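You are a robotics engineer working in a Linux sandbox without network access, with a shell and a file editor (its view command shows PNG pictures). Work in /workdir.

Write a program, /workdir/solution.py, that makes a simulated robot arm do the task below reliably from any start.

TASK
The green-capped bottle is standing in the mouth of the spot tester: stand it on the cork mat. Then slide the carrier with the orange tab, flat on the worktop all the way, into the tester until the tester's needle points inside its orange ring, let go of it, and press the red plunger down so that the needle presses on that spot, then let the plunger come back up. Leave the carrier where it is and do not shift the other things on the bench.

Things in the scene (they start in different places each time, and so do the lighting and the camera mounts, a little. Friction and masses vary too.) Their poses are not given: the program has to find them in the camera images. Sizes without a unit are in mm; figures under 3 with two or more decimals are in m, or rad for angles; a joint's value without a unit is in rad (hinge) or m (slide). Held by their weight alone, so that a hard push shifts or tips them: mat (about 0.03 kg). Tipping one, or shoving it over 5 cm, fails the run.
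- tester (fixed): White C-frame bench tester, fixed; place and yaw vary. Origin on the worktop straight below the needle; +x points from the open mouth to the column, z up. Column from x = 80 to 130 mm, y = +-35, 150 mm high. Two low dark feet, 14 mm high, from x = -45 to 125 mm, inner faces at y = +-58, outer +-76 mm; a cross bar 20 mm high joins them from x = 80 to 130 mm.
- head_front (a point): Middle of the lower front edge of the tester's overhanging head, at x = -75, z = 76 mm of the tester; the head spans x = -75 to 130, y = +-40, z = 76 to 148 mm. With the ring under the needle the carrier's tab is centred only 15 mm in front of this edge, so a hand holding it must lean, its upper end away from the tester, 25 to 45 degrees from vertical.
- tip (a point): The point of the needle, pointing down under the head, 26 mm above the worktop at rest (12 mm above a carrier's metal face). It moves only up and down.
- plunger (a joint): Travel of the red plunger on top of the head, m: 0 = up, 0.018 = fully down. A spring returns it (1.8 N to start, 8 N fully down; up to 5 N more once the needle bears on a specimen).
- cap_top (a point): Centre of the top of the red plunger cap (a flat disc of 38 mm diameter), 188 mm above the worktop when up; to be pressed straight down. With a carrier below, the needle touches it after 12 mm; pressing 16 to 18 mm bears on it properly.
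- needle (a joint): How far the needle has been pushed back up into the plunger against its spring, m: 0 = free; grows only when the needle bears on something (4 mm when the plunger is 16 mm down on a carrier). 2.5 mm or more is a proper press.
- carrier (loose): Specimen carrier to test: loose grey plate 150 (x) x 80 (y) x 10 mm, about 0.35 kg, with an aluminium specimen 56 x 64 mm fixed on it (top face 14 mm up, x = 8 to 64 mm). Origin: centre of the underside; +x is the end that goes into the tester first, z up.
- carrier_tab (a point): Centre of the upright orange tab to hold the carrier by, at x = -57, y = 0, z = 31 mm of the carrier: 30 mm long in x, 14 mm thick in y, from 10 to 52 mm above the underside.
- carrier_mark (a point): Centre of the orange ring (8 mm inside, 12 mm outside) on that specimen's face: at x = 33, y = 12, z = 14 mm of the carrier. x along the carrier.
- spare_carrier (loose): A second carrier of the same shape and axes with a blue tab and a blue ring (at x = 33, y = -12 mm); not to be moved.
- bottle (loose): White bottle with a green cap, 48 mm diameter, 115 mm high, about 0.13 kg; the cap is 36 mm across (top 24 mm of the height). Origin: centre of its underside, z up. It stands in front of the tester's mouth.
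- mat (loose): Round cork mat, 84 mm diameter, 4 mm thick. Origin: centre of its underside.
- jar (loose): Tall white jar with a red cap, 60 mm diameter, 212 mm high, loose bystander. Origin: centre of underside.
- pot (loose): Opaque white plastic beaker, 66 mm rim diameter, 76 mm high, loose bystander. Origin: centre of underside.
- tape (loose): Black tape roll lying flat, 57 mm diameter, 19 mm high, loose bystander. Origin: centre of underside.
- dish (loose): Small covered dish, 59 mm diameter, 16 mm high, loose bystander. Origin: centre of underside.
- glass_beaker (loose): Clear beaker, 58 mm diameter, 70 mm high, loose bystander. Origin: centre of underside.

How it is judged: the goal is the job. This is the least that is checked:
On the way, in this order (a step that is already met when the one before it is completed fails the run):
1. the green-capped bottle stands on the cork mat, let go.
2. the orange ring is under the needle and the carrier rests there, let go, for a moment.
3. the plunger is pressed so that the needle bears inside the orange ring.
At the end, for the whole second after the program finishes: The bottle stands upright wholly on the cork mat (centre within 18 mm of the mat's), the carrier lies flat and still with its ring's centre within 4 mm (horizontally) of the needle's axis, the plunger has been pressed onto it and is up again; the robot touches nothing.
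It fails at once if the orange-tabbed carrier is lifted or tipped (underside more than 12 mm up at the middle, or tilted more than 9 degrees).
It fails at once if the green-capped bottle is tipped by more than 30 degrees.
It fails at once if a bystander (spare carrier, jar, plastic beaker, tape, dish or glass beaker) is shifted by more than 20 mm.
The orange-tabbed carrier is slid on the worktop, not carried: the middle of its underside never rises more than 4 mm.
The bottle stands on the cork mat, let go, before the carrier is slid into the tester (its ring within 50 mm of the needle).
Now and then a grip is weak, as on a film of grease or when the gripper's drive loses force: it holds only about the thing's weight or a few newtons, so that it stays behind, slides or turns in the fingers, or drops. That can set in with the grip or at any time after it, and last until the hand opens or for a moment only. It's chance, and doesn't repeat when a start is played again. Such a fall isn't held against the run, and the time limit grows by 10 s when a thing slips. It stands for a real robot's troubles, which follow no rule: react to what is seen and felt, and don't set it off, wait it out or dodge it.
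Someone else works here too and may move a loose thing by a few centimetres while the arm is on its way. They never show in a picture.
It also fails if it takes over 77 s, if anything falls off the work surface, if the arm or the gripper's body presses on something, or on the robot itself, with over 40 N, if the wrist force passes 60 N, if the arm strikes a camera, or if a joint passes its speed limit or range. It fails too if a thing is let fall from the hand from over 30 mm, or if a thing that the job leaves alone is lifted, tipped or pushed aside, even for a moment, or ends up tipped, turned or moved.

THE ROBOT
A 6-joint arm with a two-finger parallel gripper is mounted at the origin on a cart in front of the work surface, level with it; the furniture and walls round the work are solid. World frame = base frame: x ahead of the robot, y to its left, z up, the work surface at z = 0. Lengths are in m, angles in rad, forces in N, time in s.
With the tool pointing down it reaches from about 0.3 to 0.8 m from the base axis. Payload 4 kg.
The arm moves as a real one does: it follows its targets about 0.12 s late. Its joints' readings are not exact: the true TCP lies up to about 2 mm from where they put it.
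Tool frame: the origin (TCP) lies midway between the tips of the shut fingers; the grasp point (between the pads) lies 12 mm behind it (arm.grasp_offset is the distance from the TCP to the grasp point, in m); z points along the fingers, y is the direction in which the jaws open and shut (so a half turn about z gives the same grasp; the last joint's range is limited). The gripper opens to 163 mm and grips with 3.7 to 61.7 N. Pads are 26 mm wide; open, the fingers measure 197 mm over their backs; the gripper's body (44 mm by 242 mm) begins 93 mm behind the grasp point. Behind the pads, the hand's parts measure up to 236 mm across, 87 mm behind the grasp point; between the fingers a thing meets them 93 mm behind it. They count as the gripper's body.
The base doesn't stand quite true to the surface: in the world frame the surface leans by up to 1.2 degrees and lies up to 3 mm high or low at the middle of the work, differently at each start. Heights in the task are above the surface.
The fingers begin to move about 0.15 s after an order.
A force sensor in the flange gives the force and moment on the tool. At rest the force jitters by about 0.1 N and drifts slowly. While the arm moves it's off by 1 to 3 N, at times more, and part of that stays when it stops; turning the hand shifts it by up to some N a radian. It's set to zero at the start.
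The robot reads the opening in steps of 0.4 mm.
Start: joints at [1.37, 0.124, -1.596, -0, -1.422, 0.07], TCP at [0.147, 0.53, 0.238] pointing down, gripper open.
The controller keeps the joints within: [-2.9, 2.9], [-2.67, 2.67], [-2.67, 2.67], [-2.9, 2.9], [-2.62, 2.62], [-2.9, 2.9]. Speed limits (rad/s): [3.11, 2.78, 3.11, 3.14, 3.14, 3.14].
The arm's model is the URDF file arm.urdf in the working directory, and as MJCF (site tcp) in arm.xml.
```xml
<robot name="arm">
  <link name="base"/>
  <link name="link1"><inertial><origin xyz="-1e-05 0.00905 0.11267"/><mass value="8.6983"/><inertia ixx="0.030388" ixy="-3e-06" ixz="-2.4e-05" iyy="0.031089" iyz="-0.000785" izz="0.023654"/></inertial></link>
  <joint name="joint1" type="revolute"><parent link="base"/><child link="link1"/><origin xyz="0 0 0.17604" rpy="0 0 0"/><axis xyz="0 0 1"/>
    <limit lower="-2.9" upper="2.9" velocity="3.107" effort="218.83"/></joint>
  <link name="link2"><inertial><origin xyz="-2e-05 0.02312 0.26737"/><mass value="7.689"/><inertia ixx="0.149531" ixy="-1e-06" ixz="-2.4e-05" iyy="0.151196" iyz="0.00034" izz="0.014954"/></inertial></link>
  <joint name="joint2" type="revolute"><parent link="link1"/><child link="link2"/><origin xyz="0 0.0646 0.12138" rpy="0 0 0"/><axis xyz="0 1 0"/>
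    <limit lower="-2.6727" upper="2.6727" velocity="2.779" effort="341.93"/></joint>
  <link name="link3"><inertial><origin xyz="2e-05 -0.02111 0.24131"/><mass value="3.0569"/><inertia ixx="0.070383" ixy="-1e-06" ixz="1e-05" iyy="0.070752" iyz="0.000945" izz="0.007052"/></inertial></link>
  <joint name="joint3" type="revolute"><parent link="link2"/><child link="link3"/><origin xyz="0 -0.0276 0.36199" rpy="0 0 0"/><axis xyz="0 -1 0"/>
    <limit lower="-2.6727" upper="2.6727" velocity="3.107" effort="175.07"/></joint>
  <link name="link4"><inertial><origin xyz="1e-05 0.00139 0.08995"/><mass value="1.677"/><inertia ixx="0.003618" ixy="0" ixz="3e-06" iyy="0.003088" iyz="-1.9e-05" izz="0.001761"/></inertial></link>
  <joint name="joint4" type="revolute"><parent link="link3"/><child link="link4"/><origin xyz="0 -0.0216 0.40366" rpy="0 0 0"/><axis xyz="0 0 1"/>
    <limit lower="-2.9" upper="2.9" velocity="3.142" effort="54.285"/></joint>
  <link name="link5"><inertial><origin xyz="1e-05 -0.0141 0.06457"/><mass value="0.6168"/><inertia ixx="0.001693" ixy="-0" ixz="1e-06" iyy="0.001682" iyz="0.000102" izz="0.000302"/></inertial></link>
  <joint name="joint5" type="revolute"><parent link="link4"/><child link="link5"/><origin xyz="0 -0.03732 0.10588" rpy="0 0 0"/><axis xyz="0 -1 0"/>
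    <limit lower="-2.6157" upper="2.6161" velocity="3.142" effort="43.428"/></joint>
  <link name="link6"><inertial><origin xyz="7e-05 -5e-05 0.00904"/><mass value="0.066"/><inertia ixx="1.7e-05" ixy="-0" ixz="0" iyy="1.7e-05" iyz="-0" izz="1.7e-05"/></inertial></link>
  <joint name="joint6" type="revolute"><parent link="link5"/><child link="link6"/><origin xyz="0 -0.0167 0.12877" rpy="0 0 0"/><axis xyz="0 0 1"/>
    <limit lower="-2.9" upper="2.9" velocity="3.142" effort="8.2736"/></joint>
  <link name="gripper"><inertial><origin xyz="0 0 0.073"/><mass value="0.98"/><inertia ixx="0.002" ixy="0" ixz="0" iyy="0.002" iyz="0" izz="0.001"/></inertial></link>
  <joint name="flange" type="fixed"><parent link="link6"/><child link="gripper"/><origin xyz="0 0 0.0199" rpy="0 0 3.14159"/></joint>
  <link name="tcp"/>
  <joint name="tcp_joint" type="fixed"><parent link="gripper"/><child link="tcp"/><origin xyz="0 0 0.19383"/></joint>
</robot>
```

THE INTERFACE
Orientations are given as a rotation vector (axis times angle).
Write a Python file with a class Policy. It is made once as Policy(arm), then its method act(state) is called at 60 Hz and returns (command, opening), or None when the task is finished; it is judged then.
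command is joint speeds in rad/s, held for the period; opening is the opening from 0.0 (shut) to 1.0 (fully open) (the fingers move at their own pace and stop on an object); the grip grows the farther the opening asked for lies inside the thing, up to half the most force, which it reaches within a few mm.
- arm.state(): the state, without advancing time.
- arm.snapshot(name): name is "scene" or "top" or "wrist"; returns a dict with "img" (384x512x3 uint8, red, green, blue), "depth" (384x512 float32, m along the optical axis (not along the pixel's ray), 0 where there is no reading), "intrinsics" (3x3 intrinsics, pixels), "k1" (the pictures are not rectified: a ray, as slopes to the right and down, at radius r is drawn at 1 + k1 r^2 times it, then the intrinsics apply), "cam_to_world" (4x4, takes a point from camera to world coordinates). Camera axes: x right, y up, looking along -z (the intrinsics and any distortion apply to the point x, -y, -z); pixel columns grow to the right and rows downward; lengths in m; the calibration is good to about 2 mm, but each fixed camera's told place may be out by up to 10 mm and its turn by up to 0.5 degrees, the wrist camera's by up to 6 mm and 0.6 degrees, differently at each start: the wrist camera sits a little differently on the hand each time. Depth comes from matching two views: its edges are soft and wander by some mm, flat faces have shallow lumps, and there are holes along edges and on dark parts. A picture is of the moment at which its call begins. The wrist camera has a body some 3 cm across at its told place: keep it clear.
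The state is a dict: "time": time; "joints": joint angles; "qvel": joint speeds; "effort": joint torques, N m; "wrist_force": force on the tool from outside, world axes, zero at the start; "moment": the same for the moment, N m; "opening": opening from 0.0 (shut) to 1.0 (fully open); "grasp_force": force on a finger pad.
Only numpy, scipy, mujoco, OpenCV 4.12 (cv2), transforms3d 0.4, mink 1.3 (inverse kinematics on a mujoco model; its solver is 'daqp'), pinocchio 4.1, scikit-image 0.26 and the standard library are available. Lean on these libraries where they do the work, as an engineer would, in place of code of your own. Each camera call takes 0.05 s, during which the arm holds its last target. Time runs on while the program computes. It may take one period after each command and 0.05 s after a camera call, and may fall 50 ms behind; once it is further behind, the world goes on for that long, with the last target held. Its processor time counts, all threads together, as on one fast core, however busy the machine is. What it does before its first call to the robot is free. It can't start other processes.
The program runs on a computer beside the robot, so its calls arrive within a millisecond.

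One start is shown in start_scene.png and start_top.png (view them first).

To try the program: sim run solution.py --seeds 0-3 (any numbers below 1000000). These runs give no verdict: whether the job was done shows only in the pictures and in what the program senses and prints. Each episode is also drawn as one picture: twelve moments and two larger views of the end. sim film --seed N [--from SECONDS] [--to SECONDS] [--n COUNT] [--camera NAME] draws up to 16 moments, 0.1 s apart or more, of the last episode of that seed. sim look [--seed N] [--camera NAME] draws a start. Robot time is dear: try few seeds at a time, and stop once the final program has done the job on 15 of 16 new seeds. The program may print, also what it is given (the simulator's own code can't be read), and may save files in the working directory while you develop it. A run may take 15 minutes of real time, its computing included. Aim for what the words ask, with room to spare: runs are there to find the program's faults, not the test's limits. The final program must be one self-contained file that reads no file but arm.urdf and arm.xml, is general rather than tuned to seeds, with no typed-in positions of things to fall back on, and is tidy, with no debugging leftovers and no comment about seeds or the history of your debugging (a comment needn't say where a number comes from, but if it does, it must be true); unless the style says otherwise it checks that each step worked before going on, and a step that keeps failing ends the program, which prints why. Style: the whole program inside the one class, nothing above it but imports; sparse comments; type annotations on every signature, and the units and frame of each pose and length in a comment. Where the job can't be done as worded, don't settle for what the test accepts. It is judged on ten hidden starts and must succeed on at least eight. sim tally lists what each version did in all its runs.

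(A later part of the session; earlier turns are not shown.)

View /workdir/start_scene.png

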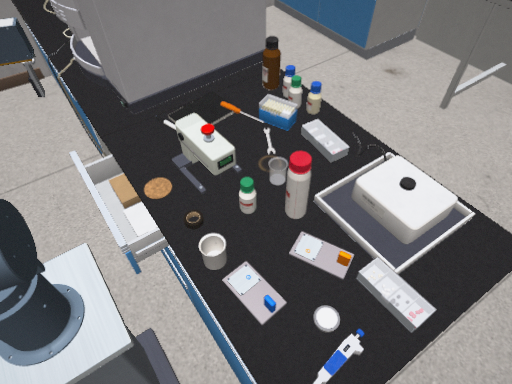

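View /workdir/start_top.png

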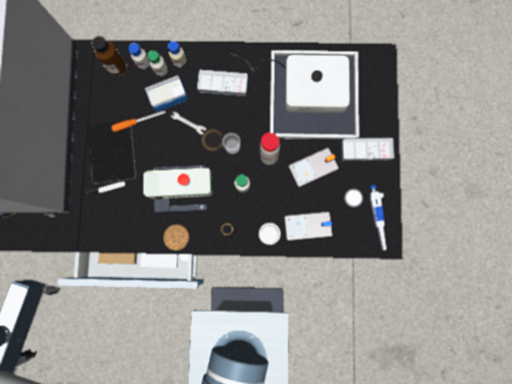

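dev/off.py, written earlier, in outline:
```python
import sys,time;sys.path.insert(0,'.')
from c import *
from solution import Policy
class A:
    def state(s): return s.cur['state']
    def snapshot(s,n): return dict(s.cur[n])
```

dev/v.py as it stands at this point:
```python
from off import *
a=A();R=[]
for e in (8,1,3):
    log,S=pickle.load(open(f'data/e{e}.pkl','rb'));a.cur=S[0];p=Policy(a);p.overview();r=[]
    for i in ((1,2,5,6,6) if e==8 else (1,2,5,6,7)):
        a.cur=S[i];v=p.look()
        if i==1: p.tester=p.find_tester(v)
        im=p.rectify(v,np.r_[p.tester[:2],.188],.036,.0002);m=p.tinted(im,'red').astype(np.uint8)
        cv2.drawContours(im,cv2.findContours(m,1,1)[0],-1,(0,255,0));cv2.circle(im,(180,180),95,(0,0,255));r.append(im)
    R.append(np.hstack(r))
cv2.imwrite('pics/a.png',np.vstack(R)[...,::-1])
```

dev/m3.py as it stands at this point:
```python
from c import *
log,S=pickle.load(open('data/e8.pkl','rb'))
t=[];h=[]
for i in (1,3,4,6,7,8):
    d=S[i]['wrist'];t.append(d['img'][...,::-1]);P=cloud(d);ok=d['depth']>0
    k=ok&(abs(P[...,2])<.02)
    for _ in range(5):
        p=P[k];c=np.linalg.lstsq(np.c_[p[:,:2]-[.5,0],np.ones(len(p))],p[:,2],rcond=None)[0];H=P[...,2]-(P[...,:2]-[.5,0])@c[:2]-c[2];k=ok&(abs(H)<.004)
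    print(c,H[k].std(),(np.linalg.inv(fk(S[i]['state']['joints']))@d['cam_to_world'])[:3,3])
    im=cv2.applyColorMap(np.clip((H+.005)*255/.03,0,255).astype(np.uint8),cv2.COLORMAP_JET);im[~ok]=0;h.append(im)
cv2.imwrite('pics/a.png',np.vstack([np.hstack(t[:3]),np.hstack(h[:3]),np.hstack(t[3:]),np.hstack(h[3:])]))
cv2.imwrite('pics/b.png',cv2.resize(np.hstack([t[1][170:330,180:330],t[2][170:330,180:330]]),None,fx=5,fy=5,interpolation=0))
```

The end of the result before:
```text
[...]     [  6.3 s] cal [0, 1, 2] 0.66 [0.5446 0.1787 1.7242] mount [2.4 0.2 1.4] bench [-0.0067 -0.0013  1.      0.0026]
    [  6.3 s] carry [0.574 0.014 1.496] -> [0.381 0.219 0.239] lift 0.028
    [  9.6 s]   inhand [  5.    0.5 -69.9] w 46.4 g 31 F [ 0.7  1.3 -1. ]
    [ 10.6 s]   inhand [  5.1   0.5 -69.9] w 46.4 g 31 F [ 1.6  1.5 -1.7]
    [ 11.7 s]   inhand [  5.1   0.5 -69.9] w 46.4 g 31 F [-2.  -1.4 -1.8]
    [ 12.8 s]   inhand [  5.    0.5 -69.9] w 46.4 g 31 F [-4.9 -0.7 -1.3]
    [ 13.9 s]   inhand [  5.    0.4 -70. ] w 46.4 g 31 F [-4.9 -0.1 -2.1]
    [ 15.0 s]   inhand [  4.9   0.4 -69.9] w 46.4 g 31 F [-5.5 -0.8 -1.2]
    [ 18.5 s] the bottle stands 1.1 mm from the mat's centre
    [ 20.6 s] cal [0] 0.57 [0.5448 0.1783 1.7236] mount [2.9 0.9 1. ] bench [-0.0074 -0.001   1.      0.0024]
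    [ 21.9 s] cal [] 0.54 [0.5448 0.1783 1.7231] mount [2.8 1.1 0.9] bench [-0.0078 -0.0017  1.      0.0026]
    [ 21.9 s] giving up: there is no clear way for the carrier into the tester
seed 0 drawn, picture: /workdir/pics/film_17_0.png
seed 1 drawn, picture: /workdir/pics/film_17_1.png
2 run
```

```bash
cd /workdir; cat > dev/rp.py <<'E'
from off import *
def load(seed):
    log,S,R=pickle.load(open(f'data/r{seed}.pkl','rb'));a=A();a.cur=S[0];p=Policy(a);V=[]
    for s in S:
        a.cur=s;v=p.look(s['name']);v.t=s['state']['time'];V.append(v)
    p.outline=p.worktop_outline(V[0])
    p.bench,p.mount_fix,p.depth_fix,p.tester=S[-1]['cal']
    return p,V,log,R
def sheet(V,fn='pics/a.png',n=4):
    t=[cv2.putText(v.img[...,::-1].copy(),'%.1f'%v.t,(5,20),0,.7,(0,255,255),2) for v in V]
    t+=[t[0]*0]*(-len(t)%n);cv2.imwrite(fn,np.vstack([np.hstack(t[i:i+n]) for i in range(0,len(t),n)]))
E
cat > dev/t.py <<'E'
from rp import *
p,V,log,R=load(0);sheet([v for v in V if v.t>3 and not 10<v.t<13][:20])
for st,q,g in log[::4]:
    if 22<st['time']<28.5 or 43.3<st['time']<46.5:
        f=lambda q:np.linalg.solve(p.bench,fk(q))[:3,3]*1000
        print(round(st['time'],2),f(q).round(1),(f(st['joints'])).round(1),st['wrist_force'].round(1))
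p,V,log,R=load(1);c=p.carrier=p.find_carrier(V[-1]);print(c,p.find_carrier(V[-2]));p.build_map(V[-2:],p.is_carrier)
cv2.imwrite('pics/b.png',cv2.resize(showmap(p),None,fx=2,fy=2,interpolation=0))
E
python dev/t.py
```

View /workdir/pics/a.png

View /workdir/pics/b.png

View /workdir/pics/film_17_0.png

```text
22.02 [ 618.7 -300.7   23.8] [ 618.7 -301.    24. ] [ 1.  -0.3  4.2]
22.09 [ 618.7 -300.7   23.8] [ 618.7 -301.    24. ] [ 0.9 -0.2  4.3]
22.16 [ 618.7 -300.7   23.8] [ 618.7 -301.    24. ] [ 0.8 -0.2  4.2]
22.23 [ 618.7 -300.7   23.8] [ 618.8 -301.1   24. ] [1.3 0.2 3.4]
22.29 [ 618.7 -300.7   23.8] [ 618.8 -301.1   24. ] [-0.4 -1.   3.9]
22.36 [ 618.7 -300.7   23.8] [ 618.8 -301.    24. ] [-0.3 -0.6  4.2]
22.43 [ 618.7 -300.7   23.8] [ 618.8 -301.    24. ] [ 0.4 -0.4  4. ]
22.49 [ 618.7 -300.7   23.8] [ 618.8 -301.    24. ] [-0.1 -0.7  3.8]
22.61 [ 618.6 -300.7   23.8] [ 618.9 -300.9   24. ] [-0.3 -0.7  4. ]
22.68 [ 617.8 -300.    23.8] [ 618.9 -300.9   24. ] [-0.  -1.2  3.8]
22.74 [ 615.1 -297.5   23.8] [ 618.8 -300.9   23.9] [ 1.2 -2.7 11.1]
22.81 [ 610.9 -293.1   23.8] [ 618.5 -300.5   23.8] [ 3.2 -2.8 11.1]
22.88 [ 606.1 -287.6   23.8] [ 616.2 -298.    23.8] [ 3.9 -2.  10.5]
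22.94 [ 601.8 -281.7   23.8] [ 612.3 -293.4   23.8] [ 1.5 -2.1  9.1]
23.01 [ 598.3 -275.3   23.8] [ 608.  -287.5   23.8] [ 0.1 -0.8  3.2]
23.07 [ 596.1 -268.5   23.8] [ 602.3 -280.7   23.9] [-0.4 -2.4  2.5]
23.14 [ 595.3 -261.3   23.8] [ 597.5 -273.4   24.2] [-1.1 -0.3  1.2]
23.21 [ 595.8 -254.2   23.8] [ 595.3 -266.6   24.5] [-2.1  0.2  2.4]
23.27 [ 596.9 -247.    23.8] [ 595.6 -260.    24.4] [-2.  -1.5  1.7]
23.34 [ 598.1 -239.8   23.8] [ 597.1 -253.1   23.9] [-1.3 -3.5 11.2]
23.41 [ 599.  -232.5   23.9] [ 598.9 -246.2   23.5] [-1.8 -4.1 11.2]
23.48 [ 599.1 -225.3   23.9] [ 600.4 -239.    23.3] [-2.4 -4.7 10.4]
23.54 [ 598.5 -218.    24. ] [ 601.2 -231.7   23.3] [-2.3 -3.   8.1]
23.61 [ 597.4 -210.7   24. ] [ 601.8 -224.7   23.3] [-2.3 -4.6  7.9]
23.68 [ 596.1 -203.5   24. ] [ 600.4 -217.    23.3] [-5.  -3.8  9.9]
23.74 [ 595.  -196.4   24. ] [ 598.5 -210.    23.2] [-2.5 -2.3  6.3]
23.81 [ 594.1 -190.2   24. ] [ 596.4 -203.2   23.3] [-1.9 -1.9  4.5]
23.88 [ 593.6 -186.6   24. ] [ 594.3 -196.6   23.4] [-3.8 -1.7  3. ]
23.94 [ 593.4 -185.4   24. ] [ 593.2 -190.4   23.8] [-2.6  0.   1.2]
24.01 [ 593.4 -185.3   24. ] [ 592.8 -186.6   24.2] [-4.2 -0.5  0.8]
24.07 [ 593.4 -185.3   23.9] [ 593.  -185.4   24.4] [-3.4 -0.6 -0.3]
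24.14 [ 593.4 -185.3   23.9] [ 593.2 -185.3   24.4] [-3.6 -1.1  0.7]
24.26 [ 593.4 -185.2   23.9] [ 593.4 -185.3   24.4] [-3.3 -1.2  0.6]
24.32 [ 593.3 -184.1   23.9] [ 593.4 -185.3   24.4] [-3.4 -1.3  1.1]
24.39 [ 592.8 -180.5   23.8] [ 593.6 -185.2   24.4] [-3.8 -1.4  1.3]
24.46 [ 591.8 -174.4   23.8] [ 593.9 -184.4   23.8] [-4.2 -3.1  2. ]
24.52 [ 590.5 -167.2   23.8] [ 593.6 -181.1   23.3] [-3.4 -5.6 11.3]
24.59 [ 589.2 -160.    23.8] [ 592.6 -175.1   23.3] [-2.6 -2.4  6.2]
24.66 [ 588.  -152.8   23.9] [ 590.9 -167.4   23.3] [-3.9 -0.9  3.7]
24.73 [ 586.6 -145.6   23.9] [ 589.1 -159.3   23.5] [-5.8 -0.9  1.9]
24.79 [ 584.9 -138.5   23.9] [ 587.6 -151.6   23.6] [-4.7 -1.6  1.8]
24.86 [ 582.7 -131.5   23.9] [ 586.3 -144.4   23.6] [-2.5 -0.9  1.2]
24.93 [ 579.8 -124.8   23.9] [ 584.7 -137.3   23.6] [-3.  -0.7  1.4]
24.99 [ 576.1 -118.5   23.9] [ 582.5 -130.4   23.5] [-2.7 -2.8  2.1]
25.06 [ 571.8 -112.6   23.9] [ 579.6 -123.8   23.5] [-1.7 -1.2  1.8]
25.12 [ 567.1 -107.    23.9] [ 575.7 -117.5   23.6] [-2.3 -1.7  1. ]
25.19 [ 562.1 -101.7   23.9] [ 571.2 -111.5   23.7] [-1.5 -1.7  0.8]
25.26 [556.8 -96.6  24. ] [ 566.2 -105.9   23.9] [-0.7 -2.2  1.5]
25.32 [551.4 -91.6  24. ] [ 561.2 -100.6   24.1] [-1.9 -0.6  1.5]
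25.39 [545.8 -86.8  24. ] [556.  -95.5  24.1] [-0.2 -1.2  1.3]
25.46 [540.3 -82.1  24. ] [550.7 -90.6  24.1] [-0.7 -0.5  0.7]
25.52 [534.7 -77.3  24. ] [545.2 -85.8  24.1] [ 0.9 -1.5  0.9]
25.59 [529.2 -72.4  24. ] [539.7 -81.1  24. ] [ 2.  -1.9  1.2]
25.66 [523.8 -67.4  24. ] [534.2 -76.3  24. ] [ 0.6 -0.3  1.4]
25.73 [518.7 -62.5  24. ] [528.7 -71.5  24.1] [-0.  -1.1  2.1]
25.79 [514.6 -58.6  23.9] [523.2 -66.5  24.1] [ 1.6 -1.1  0.9]
25.86 [512.5 -56.6  23.9] [517.8 -61.7  24.2] [ 1.8 -0.6  1.1]
25.93 [512.  -56.2  23.8] [513.2 -57.6  24.5] [ 1.5 -1.   1.3]
25.99 [511.9 -56.1  23.8] [510.8 -55.3  24.9] [ 0.9 -0.9  2.1]
26.06 [511.9 -56.1  23.8] [510.9 -55.   25.3] [ 1.1 -0.9  2.5]
26.12 [511.9 -56.1  23.8] [511.3 -55.3  24.8] [ 2.2 -1.4  2.9]
26.19 [511.9 -56.1  23.8] [511.  -55.2  23.8] [ 0.3 -1.8  5. ]
26.31 [511.9 -56.1  23.8] [511.4 -55.3  23.5] [ 0.4 -1.1  5.1]
26.38 [511.4 -55.6  23.8] [511.5 -55.3  23.5] [ 0.3 -0.9  5.2]
26.44 [509.5 -53.3  23.7] [511.8 -55.6  23.5] [ 0.3 -0.8  5.6]
26.51 [505.8 -49.1  23.7] [512.9 -56.2  23.5] [ 2.1 -1.6  2.1]
26.57 [501.  -43.7  23.6] [512.2 -55.   23.4] [ 3.8 -5.2  9.6]
26.64 [496.3 -38.2  23.5] [508.9 -51.3  23.4] [ 4.1 -2.6  4.6]
26.71 [491.8 -32.4  23.4] [503.1 -45.5  23.5] [ 3.  -2.2  2.1]
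26.77 [488.  -26.3  23.3] [497.1 -39.2  23.6] [ 2.2 -2.9  0.9]
26.84 [486.  -19.6  23.1] [492.  -32.7  23.9] [ 0.5 -2.8  1. ]
26.91 [486.7 -13.   23.1] [488.9 -26.5  24.5] [ 2.4 -1.2  0.7]
26.98 [490.2  -7.2  23. ] [486.5 -19.5  24.6] [ 0.9 -2.6  2. ]
27.04 [495.4  -2.3  23. ] [486.7 -12.1  24.7] [-0.1 -2.3  2. ]
27.11 [501.3   1.9  22.9] [490.8  -6.5  24.7] [ 2.1 -0.7  1.3]
27.18 [507.3   6.1  22.8] [496.9  -2.2  24.1] [-0.1 -1.8  3. ]
27.24 [513.2  10.4  22.7] [503.2   1.9  23.4] [-1.3 -3.5 10.4]
27.31 [518.7  15.2  22.7] [509.4   6.   23.1] [-1.7 -3.8  8.7]
27.38 [523.6  20.6  22.6] [515.3  10.4  23. ] [-1.8 -3.5 10.1]
27.44 [527.8  26.5  22.6] [520.8  15.3  22.9] [-2.8 -4.2 11. ]
27.51 [531.3  32.9  22.6] [525.8  20.6  22.9] [-1.7 -3.  11.8]
27.57 [534.5  39.5  22.6] [530.1  26.6  22.8] [-2.9 -3.1 11.1]
27.64 [537.8  46.   22.6] [533.6  33.   22.8] [-2.2 -3.1  8.7]
27.71 [541.1  51.5  22.6] [535.8  39.8  22.8] [-1.7 -2.3  5.9]
27.77 [543.5  55.   22.5] [537.8  46.4  22.9] [-2.7 -2.   6.1]
27.84 [544.4  56.3  22.4] [540.6  51.7  22.9] [-2.4 -0.5  4.5]
27.91 [544.5  56.4  22.4] [542.9  55.1  22.9] [-1.4 -1.8  5.3]
27.98 [544.5  56.4  22.4] [544.1  56.6  22.9] [-3.7 -2.2  7.3]
28.04 [544.5  56.4  22.4] [544.4  56.8  22.9] [-4.1 -1.6  8.4]
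28.16 [544.5  56.4  22.4] [544.4  56.8  22.9] [-4.4 -0.6  8.4]
28.23 [544.5  56.4  22.4] [544.4  56.8  22.9] [-4.5 -0.6  8.6]
28.29 [544.5  56.4  22.4] [544.5  56.7  22.8] [-2.3  0.2  3.9]
28.36 [544.5  56.4  22.4] [545.   56.3  22.7] [-1.2 -0.4  3.9]
28.43 [544.5  56.4  22.4] [545.   56.3  22.7] [-1.3 -0.5  4. ]
28.49 [544.5  56.3  22.6] [545.   56.3  22.7] [-1.1 -0.7  3.8]
43.34 [548.1 143.4 184. ] [548.5 143.6 189.7] [ 5.7 -8.2  1.8]
43.41 [548.1 143.4 182. ] [548.5 143.6 187.9] [ 5.3 -8.1  2. ]
43.48 [548.1 143.4 180. ] [548.5 143.6 185.6] [ 5.7 -8.3  3.6]
43.54 [548.1 143.4 178. ] [548.5 143.6 183.2] [ 5.3 -8.   3.8]
43.61 [548.1 143.4 176.3] [548.5 143.6 180.8] [ 5.6 -8.2  4.8]
43.67 [548.1 143.4 175.3] [548.5 143.6 178.8] [ 6.1 -7.6  7.3]
43.74 [548.1 143.4 175. ] [548.5 143.6 177.3] [ 4.6 -7.3  8.9]
43.81 [548.1 143.4 175. ] [548.5 143.6 176.4] [ 5.1 -7.8  9.3]
43.88 [548.1 143.4 175. ] [548.5 143.6 176.2] [ 4.9 -7.9  9.2]
43.94 [548.1 143.4 175. ] [548.5 143.6 176.2] [ 4.5 -8.   9.3]
44.01 [548.1 143.4 175. ] [548.5 143.6 176.2] [ 4.6 -8.   9.3]
44.08 [548.1 143.4 174.9] [548.5 143.6 176.2] [ 4.6 -7.9  9.3]
44.14 [548.1 143.4 174.7] [548.5 143.6 176.2] [ 4.5 -7.7  9.4]
44.21 [548.1 143.4 174.3] [548.5 143.6 176.1] [ 4.  -8.   9.3]
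44.27 [548.1 143.4 173.9] [548.5 143.6 176. ] [ 4.1 -7.9  9.4]
44.34 [548.1 143.4 173.5] [548.5 143.6 175.6] [ 3.3 -7.7  9.4]
44.41 [548.1 143.4 173.1] [548.5 143.6 175.3] [ 3.3 -7.8  9.7]
44.48 [548.1 143.4 172.7] [548.5 143.6 174.9] [ 3.5 -7.1 10.1]
44.54 [548.1 143.4 172.3] [548.5 143.6 174.5] [ 3.5 -7.3 10.4]
44.61 [548.1 143.4 171.9] [548.5 143.6 174.1] [ 3.2 -7.5 11.4]
44.67 [548.1 143.4 171.5] [548.5 143.6 173.8] [ 3.  -7.  11.3]
44.74 [548.1 143.4 171.1] [548.5 143.6 173.4] [ 2.3 -6.9 11.1]
44.81 [548.1 143.4 170.7] [548.5 143.6 173.1] [ 2.5 -6.7 11.9]
44.88 [548.1 143.4 170.5] [548.5 143.6 172.8] [ 1.9 -7.7 16.4]
44.94 [548.1 143.4 170.5] [548.5 143.6 172.8] [ 1.4 -8.3 17.8]
45.01 [548.1 143.4 170.5] [548.5 143.6 172.8] [ 1.5 -8.8 17.8]
45.08 [548.1 143.4 170.5] [548.5 143.6 172.8] [ 1.6 -8.9 18. ]
45.14 [548.1 143.4 170.5] [548.5 143.6 172.8] [ 1.4 -8.8 17.7]
45.21 [548.1 143.4 170.5] [548.5 143.6 172.8] [ 1.6 -8.8 17.8]
45.27 [548.1 143.4 170.5] [548.5 143.6 172.8] [ 1.5 -9.  17.7]
45.34 [548.1 143.4 170.5] [548.5 143.6 172.8] [ 1.4 -8.7 17.8]
45.41 [548.1 143.4 170.5] [548.5 143.6 172.8] [ 1.7 -8.6 17.7]
45.48 [548.1 143.4 170.5] [548.5 143.6 172.8] [ 1.3 -8.8 17.6]
45.54 [548.1 143.4 170.5] [548.5 143.6 172.8] [ 1.6 -8.9 17.6]
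45.61 [548.1 143.4 170.5] [548.5 143.6 172.8] [ 1.3 -8.9 17.7]
45.67 [548.1 143.4 170.5] [548.5 143.6 172.8] [ 1.4 -8.8 17.9]
45.74 [548.1 143.4 171.1] [548.5 143.6 172.8] [ 1.4 -8.9 17.7]
45.81 [548.1 143.4 172.7] [548.5 143.6 172.8] [ 1.5 -8.8 17.7]
45.88 [548.1 143.4 175.5] [548.5 143.6 172.8] [ 1.4 -8.7 17.8]
45.94 [548.1 143.4 178.8] [548.5 143.6 172.8] [ 5.8 -7.6 15.2]
46.01 [548.1 143.4 182.2] [548.4 143.6 173.4] [ 9.5 -6.5 10.7]
46.08 [548.1 143.4 185.5] [548.4 143.6 175.6] [10.2 -6.9  9.1]
46.14 [548.1 143.4 188.8] [548.4 143.6 178.8] [10.5 -7.2  6.4]
46.21 [548.1 143.4 192.1] [548.4 143.6 181.9] [10.8 -8.3  3.5]
46.27 [548.1 143.4 195.1] [547.8 143.4 185.1] [10.1 -8.   1.9]
46.34 [548.1 143.4 197.1] [547.1 143.3 188.7] [ 7.7 -7.9 -0.3]
46.41 [548.1 143.4 197.9] [547.  143.2 192.3] [ 6.1 -7.9 -1.6]
46.48 [548.1 143.4 198. ] [547.2 143.3 195.1] [ 6.2 -8.4 -1.7]
[ 0.4505 -0.2536  1.6199] None
```

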